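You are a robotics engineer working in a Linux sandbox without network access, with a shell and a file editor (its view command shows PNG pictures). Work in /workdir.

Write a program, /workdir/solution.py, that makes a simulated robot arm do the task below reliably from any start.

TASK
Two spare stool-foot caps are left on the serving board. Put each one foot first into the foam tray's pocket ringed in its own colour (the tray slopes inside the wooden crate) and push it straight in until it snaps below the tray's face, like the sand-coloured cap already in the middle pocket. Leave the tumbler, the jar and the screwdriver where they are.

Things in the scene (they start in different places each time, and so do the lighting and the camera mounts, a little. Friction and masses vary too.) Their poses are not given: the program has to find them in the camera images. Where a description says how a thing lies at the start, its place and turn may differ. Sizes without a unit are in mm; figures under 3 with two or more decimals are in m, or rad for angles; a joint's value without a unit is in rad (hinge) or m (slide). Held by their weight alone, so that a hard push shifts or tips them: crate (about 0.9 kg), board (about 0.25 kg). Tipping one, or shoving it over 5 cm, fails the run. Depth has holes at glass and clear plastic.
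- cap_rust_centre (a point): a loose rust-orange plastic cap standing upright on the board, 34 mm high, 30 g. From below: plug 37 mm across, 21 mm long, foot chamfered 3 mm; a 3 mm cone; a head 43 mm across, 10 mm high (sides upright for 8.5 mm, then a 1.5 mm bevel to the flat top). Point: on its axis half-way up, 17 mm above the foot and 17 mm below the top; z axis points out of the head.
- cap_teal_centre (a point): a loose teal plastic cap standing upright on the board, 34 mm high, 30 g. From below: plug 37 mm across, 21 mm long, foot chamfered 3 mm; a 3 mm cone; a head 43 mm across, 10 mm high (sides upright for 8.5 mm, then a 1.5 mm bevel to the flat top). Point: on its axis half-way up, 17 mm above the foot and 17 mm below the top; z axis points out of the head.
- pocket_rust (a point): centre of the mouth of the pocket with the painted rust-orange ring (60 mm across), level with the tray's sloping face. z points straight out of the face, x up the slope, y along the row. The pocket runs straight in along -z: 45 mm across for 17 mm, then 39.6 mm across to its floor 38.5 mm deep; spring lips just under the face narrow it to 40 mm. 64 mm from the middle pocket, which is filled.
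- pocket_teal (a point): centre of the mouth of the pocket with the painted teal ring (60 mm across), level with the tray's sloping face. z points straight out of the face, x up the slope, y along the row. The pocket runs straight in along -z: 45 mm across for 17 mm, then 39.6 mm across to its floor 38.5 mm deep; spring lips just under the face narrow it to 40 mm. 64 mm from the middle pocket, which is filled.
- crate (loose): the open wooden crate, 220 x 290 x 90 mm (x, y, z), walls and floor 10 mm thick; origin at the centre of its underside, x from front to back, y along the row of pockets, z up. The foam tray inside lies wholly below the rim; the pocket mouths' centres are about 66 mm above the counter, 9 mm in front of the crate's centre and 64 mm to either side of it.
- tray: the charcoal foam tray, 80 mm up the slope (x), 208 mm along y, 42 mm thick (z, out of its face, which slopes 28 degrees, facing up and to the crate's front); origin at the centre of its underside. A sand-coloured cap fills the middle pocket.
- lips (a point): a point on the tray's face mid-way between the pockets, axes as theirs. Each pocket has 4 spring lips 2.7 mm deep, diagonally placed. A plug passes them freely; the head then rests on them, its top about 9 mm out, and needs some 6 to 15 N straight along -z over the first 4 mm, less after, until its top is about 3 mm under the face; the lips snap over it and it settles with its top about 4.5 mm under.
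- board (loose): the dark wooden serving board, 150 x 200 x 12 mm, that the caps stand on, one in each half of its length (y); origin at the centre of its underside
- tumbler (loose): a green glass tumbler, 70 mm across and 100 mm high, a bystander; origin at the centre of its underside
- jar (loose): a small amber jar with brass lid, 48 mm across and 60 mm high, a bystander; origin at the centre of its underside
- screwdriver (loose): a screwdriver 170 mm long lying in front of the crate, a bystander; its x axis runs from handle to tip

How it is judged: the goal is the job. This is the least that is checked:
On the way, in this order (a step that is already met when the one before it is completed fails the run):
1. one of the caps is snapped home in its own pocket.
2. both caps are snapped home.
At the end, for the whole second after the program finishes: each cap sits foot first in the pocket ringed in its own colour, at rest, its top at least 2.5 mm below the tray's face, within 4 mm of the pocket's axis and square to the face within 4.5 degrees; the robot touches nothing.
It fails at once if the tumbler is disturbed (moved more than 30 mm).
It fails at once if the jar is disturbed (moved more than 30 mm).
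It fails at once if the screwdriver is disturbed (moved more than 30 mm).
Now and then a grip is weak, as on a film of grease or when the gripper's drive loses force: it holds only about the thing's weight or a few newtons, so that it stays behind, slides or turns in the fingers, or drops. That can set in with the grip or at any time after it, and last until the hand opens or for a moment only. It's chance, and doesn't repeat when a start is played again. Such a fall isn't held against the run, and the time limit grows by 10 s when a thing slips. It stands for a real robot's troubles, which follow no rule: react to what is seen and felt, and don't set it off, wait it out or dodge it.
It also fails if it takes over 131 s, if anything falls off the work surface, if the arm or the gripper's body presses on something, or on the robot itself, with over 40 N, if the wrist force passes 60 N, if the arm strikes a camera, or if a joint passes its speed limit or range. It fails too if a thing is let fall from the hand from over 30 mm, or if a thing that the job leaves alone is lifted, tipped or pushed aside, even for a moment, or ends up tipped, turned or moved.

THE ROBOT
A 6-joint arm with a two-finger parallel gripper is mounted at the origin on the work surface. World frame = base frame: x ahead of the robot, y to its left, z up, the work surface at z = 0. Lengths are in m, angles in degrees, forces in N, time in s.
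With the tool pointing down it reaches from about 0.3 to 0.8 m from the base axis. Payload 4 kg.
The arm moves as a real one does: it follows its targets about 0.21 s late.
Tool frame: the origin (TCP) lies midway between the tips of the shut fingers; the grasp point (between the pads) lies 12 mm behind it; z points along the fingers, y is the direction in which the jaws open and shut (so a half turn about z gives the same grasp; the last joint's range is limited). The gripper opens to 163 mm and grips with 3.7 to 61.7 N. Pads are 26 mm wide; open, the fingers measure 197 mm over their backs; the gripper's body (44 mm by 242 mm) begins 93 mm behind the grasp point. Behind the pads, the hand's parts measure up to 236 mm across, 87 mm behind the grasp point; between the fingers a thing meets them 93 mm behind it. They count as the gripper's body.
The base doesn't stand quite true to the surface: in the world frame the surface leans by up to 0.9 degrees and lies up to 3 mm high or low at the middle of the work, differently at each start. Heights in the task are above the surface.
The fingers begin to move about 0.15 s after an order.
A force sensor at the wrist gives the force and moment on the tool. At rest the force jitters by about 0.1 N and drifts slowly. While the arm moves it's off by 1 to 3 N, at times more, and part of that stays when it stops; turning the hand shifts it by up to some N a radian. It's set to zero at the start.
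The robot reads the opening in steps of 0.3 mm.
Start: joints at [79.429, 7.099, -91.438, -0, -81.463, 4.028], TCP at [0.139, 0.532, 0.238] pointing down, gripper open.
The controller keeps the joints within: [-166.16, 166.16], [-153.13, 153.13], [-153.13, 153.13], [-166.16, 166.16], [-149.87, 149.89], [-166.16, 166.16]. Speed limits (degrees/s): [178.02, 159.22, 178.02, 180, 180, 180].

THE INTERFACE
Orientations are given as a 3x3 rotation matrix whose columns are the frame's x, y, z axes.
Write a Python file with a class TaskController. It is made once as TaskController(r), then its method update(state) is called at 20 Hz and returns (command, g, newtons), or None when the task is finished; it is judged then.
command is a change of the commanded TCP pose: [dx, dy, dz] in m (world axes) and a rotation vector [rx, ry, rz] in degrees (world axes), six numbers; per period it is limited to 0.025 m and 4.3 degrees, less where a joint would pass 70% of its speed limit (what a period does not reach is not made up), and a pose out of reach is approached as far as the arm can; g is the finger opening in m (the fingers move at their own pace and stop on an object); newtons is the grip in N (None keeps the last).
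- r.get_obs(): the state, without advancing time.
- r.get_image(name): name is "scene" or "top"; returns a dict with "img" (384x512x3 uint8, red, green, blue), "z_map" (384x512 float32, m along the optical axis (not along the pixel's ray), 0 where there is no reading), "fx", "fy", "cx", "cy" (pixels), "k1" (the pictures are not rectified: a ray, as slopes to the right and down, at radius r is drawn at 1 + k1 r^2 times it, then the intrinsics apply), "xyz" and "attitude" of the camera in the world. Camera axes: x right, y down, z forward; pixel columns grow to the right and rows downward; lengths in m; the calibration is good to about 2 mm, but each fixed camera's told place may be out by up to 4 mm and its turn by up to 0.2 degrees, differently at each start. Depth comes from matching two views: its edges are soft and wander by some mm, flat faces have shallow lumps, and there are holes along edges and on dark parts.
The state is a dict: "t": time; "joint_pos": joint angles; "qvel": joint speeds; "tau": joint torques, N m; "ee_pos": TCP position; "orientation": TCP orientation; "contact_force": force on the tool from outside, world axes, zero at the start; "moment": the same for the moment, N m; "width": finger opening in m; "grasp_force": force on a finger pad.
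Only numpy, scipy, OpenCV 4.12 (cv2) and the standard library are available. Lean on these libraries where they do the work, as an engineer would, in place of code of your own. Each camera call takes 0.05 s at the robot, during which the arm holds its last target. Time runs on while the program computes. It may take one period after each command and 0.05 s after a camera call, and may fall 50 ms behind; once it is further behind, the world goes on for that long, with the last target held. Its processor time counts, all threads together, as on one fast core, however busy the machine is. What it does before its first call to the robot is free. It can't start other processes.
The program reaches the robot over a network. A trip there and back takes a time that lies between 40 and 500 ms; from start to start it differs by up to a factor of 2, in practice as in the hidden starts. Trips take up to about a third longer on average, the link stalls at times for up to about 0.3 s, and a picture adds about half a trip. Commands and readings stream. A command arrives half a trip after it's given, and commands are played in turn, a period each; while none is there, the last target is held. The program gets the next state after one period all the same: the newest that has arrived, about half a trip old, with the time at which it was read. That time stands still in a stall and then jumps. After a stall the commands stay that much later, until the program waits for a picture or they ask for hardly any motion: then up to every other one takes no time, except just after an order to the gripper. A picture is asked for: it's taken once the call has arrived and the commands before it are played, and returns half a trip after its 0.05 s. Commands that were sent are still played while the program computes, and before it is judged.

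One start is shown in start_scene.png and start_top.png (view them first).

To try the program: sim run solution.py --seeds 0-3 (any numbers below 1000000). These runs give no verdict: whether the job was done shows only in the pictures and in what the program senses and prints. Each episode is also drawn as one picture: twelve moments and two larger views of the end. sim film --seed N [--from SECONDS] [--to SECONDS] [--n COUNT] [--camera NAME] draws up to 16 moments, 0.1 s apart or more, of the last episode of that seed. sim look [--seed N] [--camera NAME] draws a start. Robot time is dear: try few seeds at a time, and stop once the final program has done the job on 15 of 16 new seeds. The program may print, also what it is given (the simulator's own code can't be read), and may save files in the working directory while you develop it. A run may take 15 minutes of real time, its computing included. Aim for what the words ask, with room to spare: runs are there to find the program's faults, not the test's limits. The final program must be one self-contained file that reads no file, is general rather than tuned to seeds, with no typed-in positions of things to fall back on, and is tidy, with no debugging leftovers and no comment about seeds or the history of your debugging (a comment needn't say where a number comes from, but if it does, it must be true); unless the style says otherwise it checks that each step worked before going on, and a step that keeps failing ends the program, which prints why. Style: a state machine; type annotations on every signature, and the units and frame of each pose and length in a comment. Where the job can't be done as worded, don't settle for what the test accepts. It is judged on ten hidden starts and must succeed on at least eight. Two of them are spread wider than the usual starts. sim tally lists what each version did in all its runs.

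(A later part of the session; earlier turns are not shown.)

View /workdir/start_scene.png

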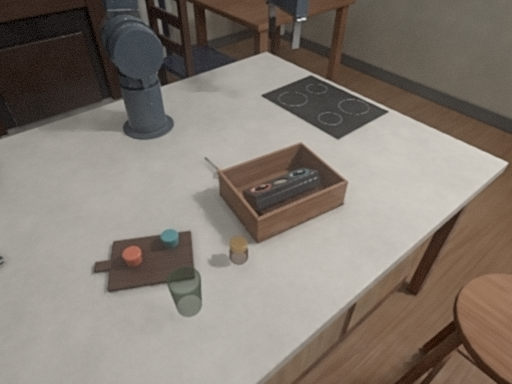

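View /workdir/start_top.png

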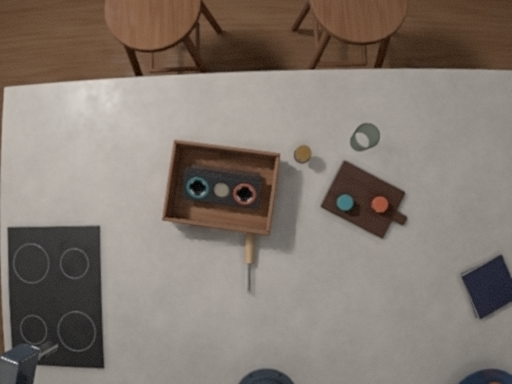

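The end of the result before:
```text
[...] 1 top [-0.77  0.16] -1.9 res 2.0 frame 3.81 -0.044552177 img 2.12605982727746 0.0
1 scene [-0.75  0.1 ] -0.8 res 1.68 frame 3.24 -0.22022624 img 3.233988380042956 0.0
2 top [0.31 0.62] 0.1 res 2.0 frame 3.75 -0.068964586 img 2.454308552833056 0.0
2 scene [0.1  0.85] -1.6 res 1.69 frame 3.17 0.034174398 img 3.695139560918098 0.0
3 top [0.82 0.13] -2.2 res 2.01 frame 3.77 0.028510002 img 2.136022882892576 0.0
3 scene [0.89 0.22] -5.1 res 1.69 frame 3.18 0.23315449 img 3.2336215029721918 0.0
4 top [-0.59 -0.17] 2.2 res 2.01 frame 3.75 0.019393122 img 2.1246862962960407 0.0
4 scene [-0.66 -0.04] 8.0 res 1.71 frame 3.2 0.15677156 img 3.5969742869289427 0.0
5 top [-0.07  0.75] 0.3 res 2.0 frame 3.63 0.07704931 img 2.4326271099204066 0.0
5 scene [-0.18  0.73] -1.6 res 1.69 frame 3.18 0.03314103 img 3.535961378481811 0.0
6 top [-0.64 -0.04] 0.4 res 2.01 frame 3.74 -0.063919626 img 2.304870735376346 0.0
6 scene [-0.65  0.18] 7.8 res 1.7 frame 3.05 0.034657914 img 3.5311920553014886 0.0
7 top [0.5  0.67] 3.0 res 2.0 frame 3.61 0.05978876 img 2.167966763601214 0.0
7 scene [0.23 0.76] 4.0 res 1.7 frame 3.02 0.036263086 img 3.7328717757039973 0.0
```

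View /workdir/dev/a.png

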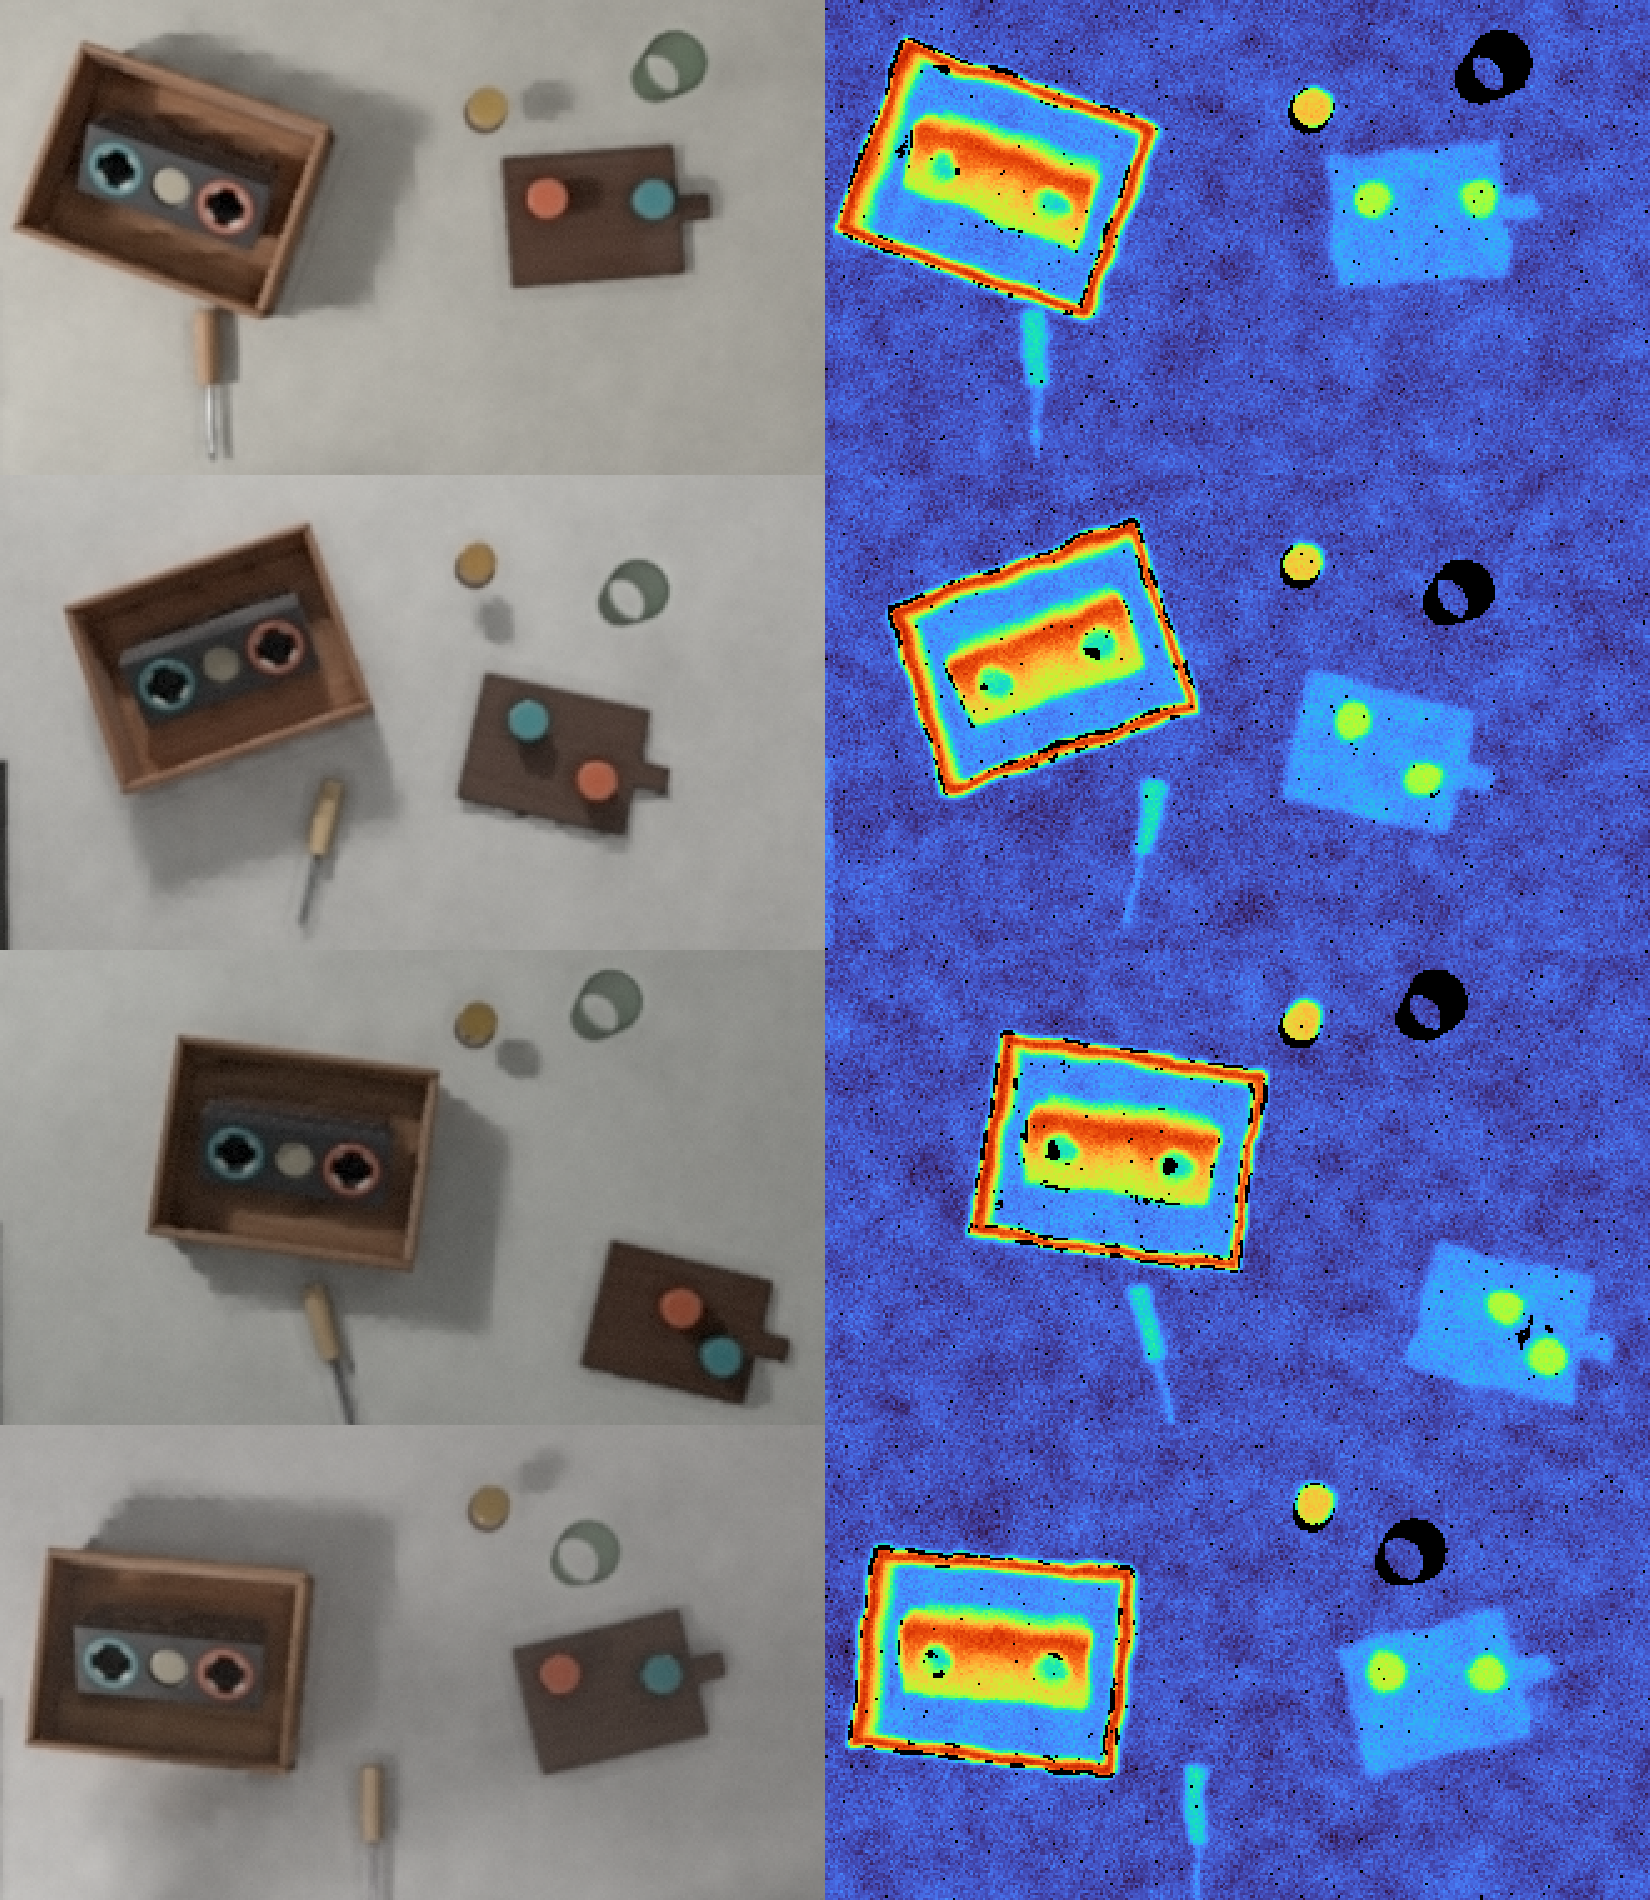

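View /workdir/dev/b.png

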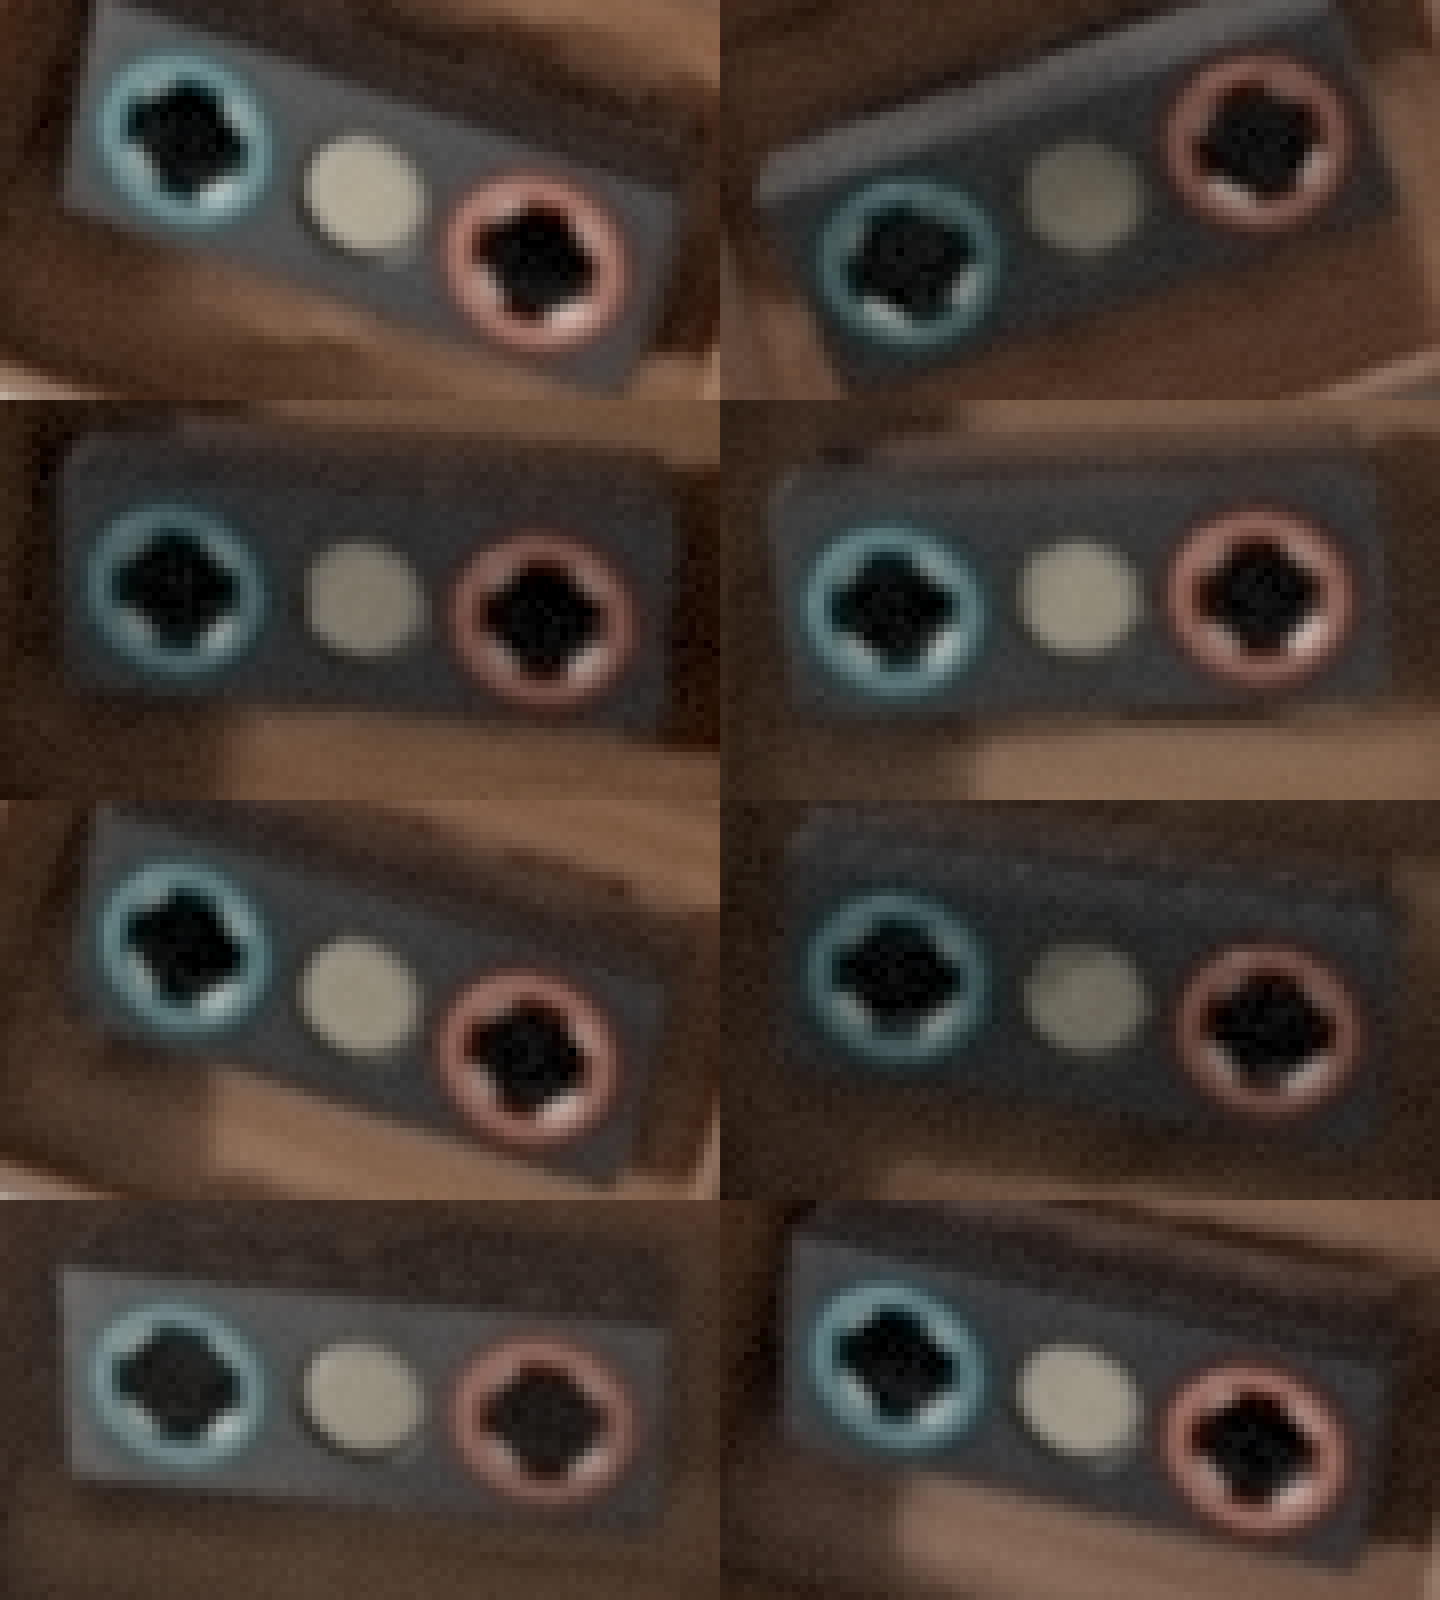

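```bash
cd /workdir; cat > dev/fing.py <<'E'
import numpy as np, pickle
from scipy.spatial.transform import Rotation as Ro
def ori(yaw,tilt=0): return Ro.from_euler('ZY',[yaw,-tilt],degrees=True).as_matrix()@np.diag([1.,-1,-1])
class TaskController:
    def __init__(s,r): s.r=r; s.g=s.run(); s.w=0.0; s.im=[]
    def update(s,st):
        s.st=st
        c=next(s.g,None)
        return None if c is None else (c,s.w,20)
    def move(s,p,R,T):
        dp=np.array(p)-s.p; dr=Ro.from_matrix(R@s.R.T).as_rotvec(degrees=True); n=int(T*20)
        u=np.linspace(0,1,n+1);u=u*u*(3-2*u)
        for d in np.diff(u): yield np.r_[dp,dr]*d
        s.p=np.array(p);s.R=R
        for i in range(26):
            yield np.zeros(6)
            if i%3==0: print(s.st['t'],((s.st['ee_pos']-p)*1e3).round(2),Ro.from_matrix(R@s.st['orientation'].T).as_rotvec(degrees=True).round(2),s.st['contact_force'].round(1),round(s.st['width'],4),s.st['grasp_force'],abs(s.st['qvel']).max().round(2))
        print(s.st['joint_pos'])
        s.im.append((s.st,s.r.get_image('scene'),s.r.get_image('top')))
    def run(s):
        s.p=s.st['ee_pos'];s.R=s.st['orientation']
        yield from s.move([.5,.2,.33],ori(20),2)
        yield from s.move([.76,-.2,.33],ori(-35,35),2)
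        yield from s.move([.74,-.2,.33],ori(55),2)
        s.w=.043
        yield from s.move([.62,0,.75],ori(0,75),3)
        pickle.dump(s.im,open('data/fing.pkl','wb'))
E
sim run dev/fing.py --seeds 1; cat > dev/v3.py <<'E'
import pickle,numpy as np,cv2
L=pickle.load(open('data/fing.pkl','rb'));T=[]
for i,k in((1,1),(2,1),(3,2)):
    st=L[i][0];c=L[i][k]
    def pr(p):
        q=(st['ee_pos']+st['orientation']@p-c['xyz'])@c['attitude'];x=q[:2]/q[2];x=x*(1+c['k1']*x@x) if 0 else x*(1+c['k1']*(x@x));return x*c['fx']+[c['cx'],c['cy']],q[2]/c['fx']
    uv,sc=pr(np.array([0,0,-.03]));print(sc)
    im=cv2.resize(cv2.getRectSubPix(c['img'],(91,91),tuple(uv))[...,::-1],None,fx=7,fy=7,interpolation=cv2.INTER_CUBIC)
    for x in(-.013,.013):
        for y in(-.017,.017): cv2.circle(im,tuple(((pr(np.array([x,y,0]))[0]-uv+45.5)*7).astype(int)),2,(0,0,255),-1)
    T.append(im)
cv2.imwrite('dev/a.png',np.hstack(T))
E
python3 dev/v3.py; ls pics
```

View /workdir/dev/a.png

```text
seed 1: ran (22.27 s)
  peaks (forces smoothed over 0.04 s; joint_speed as a share of its limit): {'wrist_N': 0.68, 'joint_speed': 0.44}
  printed:
    1.8 [-104.89   95.82  -25.41] [ -0.09   0.13 -15.89] [-3.1  1.   1.9] 0.0003 0.0 38.28
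    1.9333 [-74.21  67.24 -17.82] [ -0.06   0.09 -11.13] [-0.2  0.5 -0.4] 0.0003 0.0 33.3
    2.1 [-41.64  36.8   -9.72] [-0.04  0.07 -6.17] [-2.2 -0.2 -0.4] 0.0003 0.0 25.21
    2.2167 [-23.91  20.16  -5.3 ] [-0.03  0.06 -3.43] [-1.  -0.4 -1. ] 0.0003 0.0 18.78
    2.4 [-6.52  4.68 -1.1 ] [-0.03  0.05 -0.85] [-1.9 -1.   0.9] 0.0003 0.0 7.49
    2.5417 [-2.16  1.4  -0.27] [-0.01  0.02 -0.26] [-2.9 -0.  -0.1] 0.0003 0.0 1.87
    2.7 [-1.09  0.71  0.27] [-0.02  0.03 -0.12] [-2.9 -0.2  0. ] 0.0003 0.0 0.81
    2.8417 [-0.55  0.51  0.49] [-0.03  0.05 -0.07] [-2.9  0.  -0.2] 0.0003 0.0 0.41
    2.975 [-0.26  0.32  0.35] [-0.02  0.03 -0.03] [-3.3 -0.  -0.3] 0.0003 0.0 0.26
    [ 2.59465672e+01  4.35888594e+00 -8.40180630e+01  2.97904086e-03
     -9.15918389e+01  5.92119069e+00]
    6.75 [-7.6700e+01  1.1482e+02 -1.1000e-01] [ -1.38 -10.46 -15.16] [-4.2  1.1 -0.2] 0.0003 0.0 26.81
    6.8917 [-53.38  78.34  -0.08] [ -0.93  -7.22 -10.34] [-4.7  0.4 -1.9] 0.0003 0.0 26.55
    7.025 [-34.58  48.76  -0.4 ] [-0.58 -4.62 -6.46] [-5.5  1.5 -1. ] 0.0003 0.0 23.98
    7.2 [-15.89  19.39  -0.84] [-0.23 -2.04 -2.63] [-6.2  2.4 -2.1] 0.0003 0.0 16.9
    7.35 [-6.    5.55 -0.72] [-0.06 -0.74 -0.81] [-6.3  1.3 -1.2] 0.0003 0.0 7.94
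    7.4917 [-1.97  1.66  0.04] [-0.01 -0.2  -0.23] [-5.6  2.2 -1.2] 0.0003 0.0 2.64
    7.6417 [-0.68  0.87  0.93] [ 0.01  0.01 -0.08] [-5.7  2.3 -1.4] 0.0003 0.0 0.71
    7.8 [-0.2   0.5   0.84] [ 0.02  0.05 -0.03] [-5.5  2.3 -1. ] 0.0003 0.0 0.43
    7.9 [-0.1   0.33  0.52] [ 0.02  0.03 -0.02] [-5.4  2.3 -1.3] 0.0003 0.0 0.34
    [ -4.93850657  15.29035262 -80.87343306 -20.69798315 -54.41026462
      37.7473129 ]
    11.7417 [ 6.94 -2.1   1.06] [-1.43 10.66 23.94] [-2.  -1.   0.3] 0.0003 0.0 53.34
    11.8833 [ 5.74 -1.91 -0.  ] [-1.06  7.72 17.28] [-2.5  0.2  0.8] 0.0003 0.0 44.26
    12.0417 [ 3.47 -2.66  0.62] [-0.79  4.78 10.57] [-0.8 -0.5  0.1] 0.0003 0.0 39.64
    12.2 [ 2.38 -3.94 -0.03] [-0.39  2.38  5.16] [-1.1  0.1  0.6] 0.0003 0.0 30.96
    12.35 [ 1.86 -3.78 -1.1 ] [-0.19  0.95  2.  ] [-0.3 -0.7 -0.2] 0.0003 0.0 15.58
    12.4917 [ 0.61 -2.65 -0.89] [-0.1   0.31  0.73] [-1.2 -0.3  0.6] 0.0003 0.0 4.46
    12.6333 [-0.11 -0.96  0.9 ] [-0.05  0.17  0.23] [-1.  -0.   0.7] 0.0003 0.0 1.31
    12.8 [-0.06 -0.16  1.31] [-0.02  0.12  0.06] [-1.  -0.2  0.2] 0.0003 0.0 0.7
    12.95 [-0.02  0.01  0.48] [-0.03  0.04  0.01] [-0.8 -0.1  0.4] 0.0003 0.0 0.37
    [-1.22490627e+01  4.96301991e+01 -2.43085152e+01  3.85344506e-02
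     -1.06041969e+02 -6.72298176e+01]
    17.725 [ 17.47 -31.76 -63.83] [  5.51 -10.69  -6.97] [-3.4  2.2 -2.9] 0.0432 0.0 47.79
    17.8833 [ 10.75 -21.14 -41.47] [ 3.55 -6.99 -4.48] [-3.1  0.6 -2.1] 0.0432 0.0 47.95
    18.0583 [  4.88 -11.45 -21.72] [ 1.83 -3.72 -2.35] [-3.8  1.1 -3.3] 0.0432 0.0 41.54
    18.2083 [ 1.33 -5.24 -9.59] [ 0.78 -1.69 -1.1 ] [-4.1  0.5 -3.3] 0.0432 0.0 29.83
    18.35 [-0.63 -1.58 -2.81] [ 0.21 -0.56 -0.44] [-4.3  0.6 -3.1] 0.0432 0.0 15.0
    18.4917 [-0.76 -0.52 -0.16] [ 0.02 -0.11 -0.13] [-4.8  0.4 -3.5] 0.0432 0.0 4.97
    18.6667 [-0.55 -0.43  0.78] [-0.03  0.05  0.  ] [-4.3 -0.  -3.7] 0.0432 0.0 1.17
    18.8083 [-0.47 -0.31  0.89] [-0.03  0.07  0.02] [-4.3  0.1 -3.8] 0.0432 0.0 0.4
    18.9583 [-0.44 -0.14  0.91] [-0.02  0.08  0.01] [-4.2 -0.1 -3.7] 0.0432 0.0 0.13
    [  7.46990061 -28.37833393 -93.58872158 -11.19036095 -40.368159
      10.52203219]
seed 1 drawn, picture: /workdir/pics/film_9_1.png
1 run
0.0017196313644057837
0.001705779976635823
0.0011210769177505088
film_9_1.png
```

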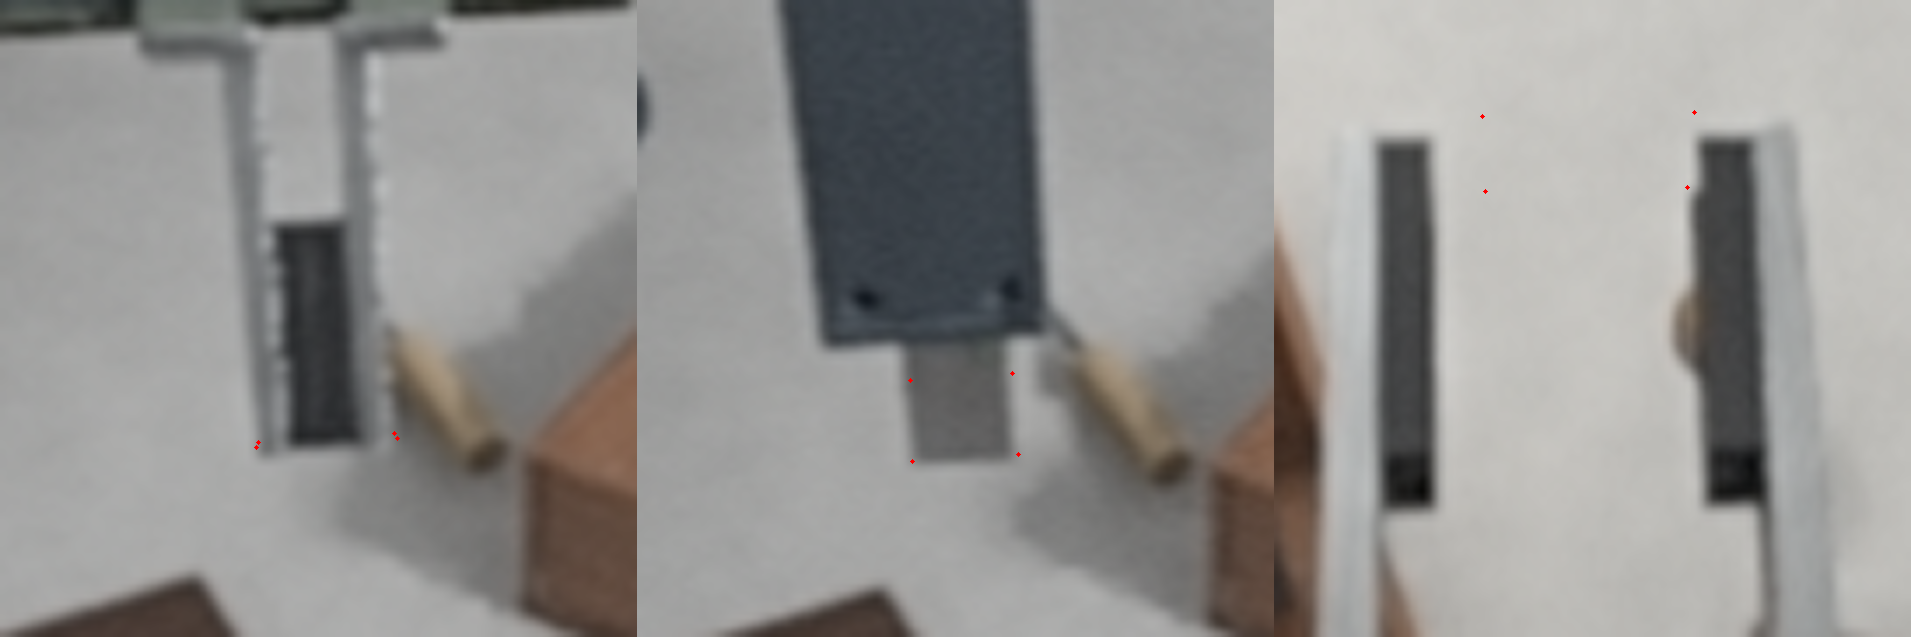

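```bash
cd /workdir; cat > dev/p0.py <<'E'
"""Put two stool-foot caps into their pockets in a sloping foam tray and snap them home.

Units: lengths in m, angles in degrees, forces in N, times in s, unless a comment says otherwise.
Frames: poses are in the world (robot base) frame unless a comment names another one.
  tool frame:   origin at the TCP, z along the fingers, y along the jaws' travel.
  pocket frame: origin at the mouth's centre, z out of the tray's face, x up the slope.
  cap frame:    origin half-way up the cap's axis, z out of its head.
A "height" is measured from the counter, which leans a little in the world frame.
"""
from dataclasses import dataclass
from enum import Enum, auto
from typing import Any, Callable, Generator, Optional

import cv2
import numpy as np
from scipy import ndimage
from scipy.optimize import least_squares
from scipy.spatial.transform import Rotation

Array = np.ndarray

COLOURS = ("rust", "teal")
UP = np.array([0.0, 0.0, 1.0])

# The cap's outline from foot to top as (radius, z), m, cap frame.
CAP_PROFILE = np.array([[0, -17], [15.5, -17], [18.5, -14], [18.5, 4], [21.5, 7],
                        [21.5, 15.5], [20, 17], [0, 17]]) * 1e-3
CAP_HALF = 0.017        # m, from the cap's centre to its top or foot
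HEAD_WIDTH = 0.043      # m
RING_RADIUS = 0.030     # m, outer edge of a painted ring
POCKET_SPACING = 0.128  # m, between the two ringed pockets
MOUTH_HEIGHT = 0.066    # m above the counter
TRAY_SLOPE = 28.0       # degrees
WORK_MIDDLE = np.array([0.55, 0.0])  # m, world xy: middle of the arm's reach


class Failure(Exception):
    """A step cannot be completed; the message says why."""


def unit(v: Array) -> Array:
    """Vectors scaled to length one along the last axis."""
    return v / np.linalg.norm(v, axis=-1, keepdims=True)


def turn(axis: Array, angle: float) -> Array:
    """Rotation matrix for `angle` degrees about the unit vector `axis`."""
    return Rotation.from_rotvec(axis * angle, degrees=True).as_matrix()


def angle_between(a: Array, b: Array) -> float:
    """Angle between two unit vectors, degrees."""
    return float(np.degrees(np.arccos(np.clip(a @ b, -1.0, 1.0))))


@dataclass(frozen=True)
class Pose:
    """A frame in the world."""
    p: Array  # origin, m, world
    R: Array  # columns: the frame's axes in the world

    def moved(self, offset: Array) -> "Pose":
        """This pose shifted by `offset` (m, world axes)."""
        return Pose(self.p + offset, self.R)

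    def advanced(self, distance: float) -> "Pose":
        """This pose shifted by `distance` (m) along its own z."""
        return self.moved(self.R[:, 2] * distance)

    def local(self, points: Array) -> Array:
        """World points (m) in this frame."""
        return (points - self.p) @ self.R

    def world(self, points: Array) -> Array:
        """Points of this frame (m) in the world."""
        return points @ self.R.T + self.p


def frame_about(origin: Array, z: Array) -> Pose:
    """A frame at `origin` (m, world) whose z axis is the unit vector `z`."""
    y = unit(np.cross(z, np.eye(3)[0] if abs(z[0]) < 0.9 else UP))
    return Pose(origin, np.column_stack([np.cross(y, z), y, z]))


# ---------------------------------------------------------------- perception

class View:
    """One colour and depth picture with its camera model."""

    def __init__(self, shot: dict[str, Any]) -> None:
        self.rgb = shot["img"].astype(np.float32)
        self.depth = shot["z_map"]  # m along the optical axis, 0 without a reading
        self.camera = Pose(np.asarray(shot["xyz"], float), np.asarray(shot["attitude"], float))
        self.focal = np.array([shot["fx"], shot["fy"]])   # pixels
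        self.centre = np.array([shot["cx"], shot["cy"]])  # pixels
        self.k1 = shot["k1"]
        matrix = np.array([[shot["fx"], 0, shot["cx"]], [0, shot["fy"], shot["cy"]], [0, 0, 1]])
        pixels = np.dstack(np.indices(self.depth.shape, dtype=float)[::-1])
        slopes = cv2.undistortPoints(pixels.reshape(-1, 1, 2), matrix, np.array([self.k1, 0, 0, 0]))
        # Each pixel's ray, world axes, scaled to unit depth; and its measured point, m, world.
        self.rays = np.dstack([slopes.reshape(pixels.shape), np.ones(self.depth.shape)]) @ self.camera.R.T
        self.points = self.camera.p + self.rays * self.depth[..., None]

    def project(self, points: Array) -> Array:
        """Pixel (column, row) of world points (m)."""
        seen = self.camera.local(points)
        slopes = seen[..., :2] / seen[..., 2:]
        return slopes * (1 + self.k1 * (slopes ** 2).sum(-1, keepdims=True)) * self.focal + self.centre

    def sample(self, picture: Array, points: Array, order: int = 1) -> Array:
        """A one-channel picture interpolated where the world points (m) are drawn."""
        pixels = self.project(points)
        return ndimage.map_coordinates(picture, [pixels[..., 1], pixels[..., 0]], order=order, mode="nearest")

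    def onto(self, rays: Array, plane: Pose) -> Array:
        """Where rays from the camera (world axes) meet the xy plane of `plane`; m, world."""
        normal = plane.R[:, 2]
        return self.camera.p + rays * (((plane.p - self.camera.p) @ normal) / (rays @ normal))[..., None]

    def heights(self, plane: Pose) -> Array:
        """Each pixel's height (m) above the xy plane of `plane`; NaN without a depth reading."""
        return np.where(self.depth > 0, (self.points - plane.p) @ plane.R[:, 2], np.nan)

    def tint(self, colour: str) -> Array:
        """How strongly each pixel leans to a cap colour, whatever its brightness; grey gives 0."""
        red, green, blue = np.moveaxis(self.rgb, -1, 0)
        lean = red - green - abs(green - blue) if colour == "rust" else np.minimum(green, blue) - red
        return lean / (self.rgb.max(-1) + 20)


def fit_counter(view: View) -> Pose:
    """The counter's plane as this camera's depth shows it: origin over WORK_MIDDLE, z its normal."""
    points = view.points[::3, ::3][view.depth[::3, ::3] > 0]
    points = points[np.all(abs(points - [*WORK_MIDDLE, 0]) < [0.32, 0.55, 0.03], axis=1)]
    design = np.column_stack([points[:, :2] - WORK_MIDDLE, np.ones(len(points))])
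    kept = np.ones(len(points), bool)
    for band in (0.010, 0.007, 0.006, 0.006, 0.006):  # m
        plane = np.linalg.lstsq(design[kept], points[kept, 2], rcond=None)[0]
        kept = abs(design @ plane - points[:, 2]) < band
    return frame_about(np.array([*WORK_MIDDLE, plane[2]]), unit(np.array([-plane[0], -plane[1], 1.0])))


def spot_rings(view: View, heights: Array, level: Pose) -> dict[str, Array]:
    """Rough centres (m, world, on the plane `level`) of the best pair of rings at the right spacing."""
    pixel = (view.camera.p[2] - level.p[2]) / view.focal[0]  # m per pixel
    radius = np.hypot(*np.mgrid[-15:16, -15:16]) * pixel
    paint, foam = (radius > 0.021) & (radius < 0.028), (radius > 0.031) & (radius < 0.036)
    kernel = paint / paint.sum() - foam / foam.sum()
    raised = cv2.filter2D((abs(heights - MOUTH_HEIGHT) < 0.024).astype(np.float32), -1, foam / foam.sum())
    centres, scores = [], []
    for colour in COLOURS:
        score = cv2.filter2D(view.tint(colour).clip(0, 0.3), -1, kernel) * (raised > 0.6)
        peaks = (score == ndimage.maximum_filter(score, 9)) & (score > 0.03)
        centres.append(view.onto(view.rays[peaks], level))
        scores.append(score[peaks])
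    spacing = np.linalg.norm(centres[0][:, None] - centres[1], axis=-1)
    pairs = np.outer(*scores) * (abs(spacing - POCKET_SPACING) < 0.012)
    if not pairs.any():
        raise Failure("the two ringed pockets cannot be seen")
    best = np.unravel_index(pairs.argmax(), pairs.shape)
    return {colour: found[i] for colour, found, i in zip(COLOURS, centres, best)}


def fit_ring(view: View, colour: str, pocket: Pose) -> Array:
    """Centre (m, world) of the circle fitted to a ring's outer edge, near the guess `pocket`."""
    around = np.radians(np.arange(0, 360, 6))
    spokes = np.column_stack([np.cos(around), np.sin(around), np.zeros_like(around)])
    radii = RING_RADIUS + np.linspace(-0.005, 0.005, 51)
    channel = view.rgb[..., 0] if colour == "rust" else view.rgb[..., 1:].mean(-1)
    profiles = view.sample(channel, pocket.world(spokes[:, None] * radii[:, None]), order=3)
    edge = spokes[:, :2] * radii[ndimage.gaussian_filter1d(profiles, 4, order=1, mode="nearest").argmin(1), None]
    circle = least_squares(lambda c: np.linalg.norm(edge - c[:2], axis=1) - c[2], [0, 0, RING_RADIUS],
                           loss="cauchy", f_scale=0.0005).x
    return pocket.world(np.array([circle[0], circle[1], 0.0]))


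def find_pockets(view: View, heights: Array, counter: Pose) -> dict[str, Pose]:
    """Both pocket frames, as the top camera places them."""
    level, normal = counter.advanced(MOUTH_HEIGHT), counter.R[:, 2]
    mouths = spot_rings(view, heights, level)
    for _ in range(3):
        row = unit(mouths["teal"] - mouths["rust"])
        back = np.cross(row, normal)
        line = (mouths["teal"] + mouths["rust"]) / 2 + np.linspace(-0.04, 0.04, 30)[:, None] * row
        rise = np.nanmedian(view.sample(heights, line + 0.02 * back) - view.sample(heights, line - 0.02 * back))
        row, back = np.sign(rise) * row, np.sign(rise) * back
        axes = turn(row, -TRAY_SLOPE) @ np.column_stack([back, row, normal])
        mouths = {colour: view.onto(fit_ring(view, colour, Pose(mouth, axes)) - view.camera.p, level)
                  for colour, mouth in mouths.items()}
    return {colour: Pose(mouth, axes) for colour, mouth in mouths.items()}
E
cat > dev/t0.py <<'E'
import pickle,time
from p0 import *
T=[]
for i in range(8):
    d=pickle.load(open(f'data/s{i}.pkl','rb'))
    for k in range(2):
        t=time.process_time();v=View(d['top'][k]);t1=time.process_time();c=fit_counter(v);h=v.heights(c);c0=Pose(c.p*[1,1,0],c.R)
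        P=find_pockets(v,h,c0);t2=time.process_time()
        mid=Pose((P['rust'].p+P['teal'].p)/2,P['rust'].R)
        L=mid.local(v.onto(v.rays,mid));m=(abs(L[...,0])<.03)&(abs(L[...,1])<.097)&(np.hypot(L[...,0],abs(L[...,1])-.064)>.03)&(np.hypot(L[...,0],L[...,1])>.026)
        e=h-c0.local(v.onto(v.rays,mid))[...,2]
        print(i,(P['rust'].p*1e3).round(1),(P['teal'].p*1e3).round(1),'sp %.2f yaw %.2f'%(np.linalg.norm(P['rust'].p-P['teal'].p)*1e3,np.degrees(np.arctan2(*mid.R[1::-1,0]))),'face %.1f sand %.1f'%(np.nanmedian(e[m])*1e3,np.nanmedian(e[np.hypot(L[...,0],L[...,1])<.014])*1e3),'t %.2f %.2f'%(t1-t,t2-t1))
    s=View(d['scene'][0])
    if i in(0,1,4,6):T.append(np.hstack([np.dstack([w.tint('teal'),w.tint('rust')*(w.tint('rust')>.25)+w.tint('teal')*(w.tint('teal')>.25),w.tint('rust')]) for w in(v,s)])[80:330])
cv2.imwrite('dev/a.png',cv2.resize((np.vstack(T)*500).clip(0,255).astype(np.uint8),None,fx=1.5,fy=1.5))
E
OMP_NUM_THREADS=1 python3 dev/t0.py
```

View /workdir/dev/a.png

```text
0 [587.4 189.2  67.9] [630.3 310.3  69.1] sp 128.49 yaw -19.75 face -2.1 sand -5.2 t 0.02 0.10
0 [587.8 189.1  67.8] [630.4 310.4  69. ] sp 128.50 yaw -19.63 face -1.9 sand -6.4 t 0.02 0.09
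1 [627.1 148.8  65.4] [587.4 269.9  66.4] sp 127.47 yaw 17.90 face -0.4 sand -7.0 t 0.03 0.09
1 [627.  148.6  65.5] [587.5 269.6  66.5] sp 127.31 yaw 17.87 face -0.6 sand -7.1 t 0.02 0.09
Traceback (most recent call last):
  File "/workdir/dev/t0.py", line 8, in <module>
    P=find_pockets(v,h,c0);t2=time.process_time()
  File "/workdir/dev/p0.py", line 180, in find_pockets
    mouths = spot_rings(view, heights, level)
  File "/workdir/dev/p0.py", line 159, in spot_rings
    raise Failure("the two ringed pockets cannot be seen")
p0.Failure: the two ringed pockets cannot be seen
```

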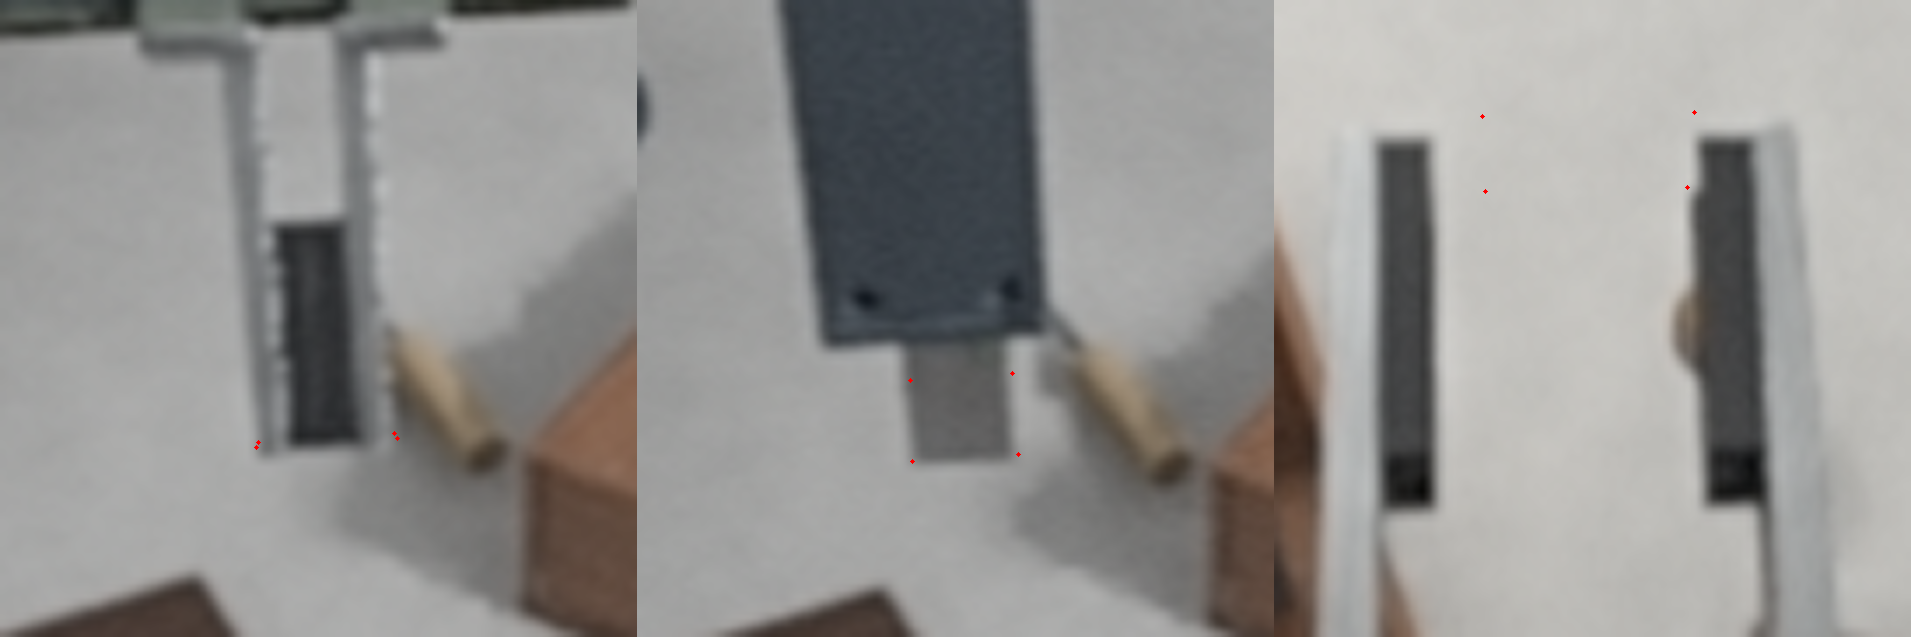

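```bash
cd /workdir; cat > dev/t1.py <<'E'
import pickle
from p0 import *
cs=[(158,185),(178,186),(165,182),(189,165),(179,181),(207,194),(157,207),(152,224)]
rings=[((183,138),(535,262)),((188,262),(538,143)),((175,192),(545,222)),((175,212),(540,195)),((180,148),(526,256)),((177,175),(547,228)),((180,188),(545,218)),((178,163),(535,250))]
caps=[((351,190),(309,189)),((301,208),(329,232)),((375,212),(359,186)),((358,276),(327,259)),((352,221),(375,209)),((378,273),(362,253)),((355,210),(314,210)),((343,216),(379,216))]
for i in range(8):
    d=pickle.load(open(f'data/s{i}.pkl','rb'));v=View(d['top'][0]);V,U=np.indices((384,512))
    for col,r,c in zip(('teal','rust'),rings[i],caps[i]):
        u0,v0=cs[i][0]-45+r[0]/8-.5,cs[i][1]-25+r[1]/8-.5;R=np.hypot(U-u0,V-v0)*2.72;t=v.tint(col)
        print(i,col,'ring',v.rgb[(R>23)&(R<27)].mean(0).round(),'foam',v.rgb[(R>32)&(R<36)].mean(0).round(),[round(float(t[abs(R-k)<1.5].mean()),2) for k in range(15,43,3)],'cap',v.rgb[c[1],c[0]],t[c[1],c[0]].round(2))
E
python3 dev/t1.py
```

```text
0 teal ring [111. 136. 138.] foam [78. 85. 85.] [0.17, 0.17, 0.16, 0.16, 0.16, 0.14, 0.08, 0.01, -0.07, -0.14] cap [ 73. 127. 132.] 0.36
0 rust ring [159. 117. 106.] foam [86. 67. 63.] [0.18, 0.18, 0.16, 0.17, 0.18, 0.17, 0.14, 0.09, 0.06, 0.04] cap [179.  97.  72.] 0.29
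1 teal ring [74. 92. 92.] foam [39. 45. 44.] [0.1, 0.14, 0.16, 0.16, 0.17, 0.16, 0.1, -0.0, -0.09, -0.12] cap [ 71. 127. 130.] 0.37
1 rust ring [113.  81.  72.] foam [54. 40. 36.] [0.11, 0.16, 0.16, 0.17, 0.18, 0.19, 0.16, 0.1, 0.06, 0.04] cap [164.  88.  64.] 0.28
2 teal ring [73. 93. 95.] foam [42. 48. 49.] [0.14, 0.19, 0.17, 0.17, 0.18, 0.16, 0.11, 0.02, -0.06, -0.11] cap [ 51.  96. 101.] 0.37
2 rust ring [113.  80.  72.] foam [55. 41. 37.] [0.14, 0.18, 0.17, 0.18, 0.19, 0.2, 0.16, 0.11, 0.06, 0.05] cap [136.  69.  50.] 0.31
3 teal ring [ 91. 116. 118.] foam [50. 58. 59.] [0.14, 0.17, 0.18, 0.18, 0.18, 0.18, 0.13, 0.04, -0.03, -0.09] cap [ 67. 118. 122.] 0.36
3 rust ring [136. 100.  90.] foam [62. 48. 44.] [0.14, 0.16, 0.16, 0.17, 0.18, 0.19, 0.16, 0.1, 0.05, 0.03] cap [164.  97.  78.] 0.26
4 teal ring [ 96. 119. 120.] foam [55. 60. 59.] [0.14, 0.18, 0.17, 0.16, 0.17, 0.14, 0.08, -0.01, -0.09, -0.15] cap [ 63. 112. 116.] 0.36
4 rust ring [135.  98.  88.] foam [64. 49. 45.] [0.16, 0.17, 0.17, 0.17, 0.18, 0.19, 0.15, 0.09, 0.05, 0.04] cap [154.  81.  59.] 0.29
5 teal ring [69. 89. 90.] foam [34. 41. 41.] [0.13, 0.15, 0.17, 0.17, 0.18, 0.18, 0.13, 0.05, -0.03, -0.08] cap [ 52.  98. 102.] 0.38
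5 rust ring [105.  77.  69.] foam [48. 36. 33.] [0.14, 0.15, 0.17, 0.16, 0.17, 0.18, 0.15, 0.09, 0.04, 0.02] cap [131.  68.  48.] 0.28
6 teal ring [110. 127. 128.] foam [81. 84. 84.] [0.06, 0.12, 0.12, 0.12, 0.12, 0.09, 0.04, -0.01, -0.07, -0.12] cap [ 61.  97. 100.] 0.3
6 rust ring [124.  93.  84.] foam [74. 61. 57.] [0.12, 0.14, 0.15, 0.16, 0.16, 0.15, 0.11, 0.07, 0.05, 0.03] cap [137.  80.  65.] 0.27
7 teal ring [ 91. 115. 118.] foam [56. 61. 63.] [0.17, 0.18, 0.17, 0.17, 0.17, 0.15, 0.09, 0.02, -0.05, -0.1] cap [ 65. 116. 122.] 0.36
7 rust ring [137.  98.  89.] foam [65. 49. 46.] [0.2, 0.18, 0.18, 0.18, 0.2, 0.2, 0.17, 0.11, 0.07, 0.05] cap [155.  83.  62.] 0.29
```

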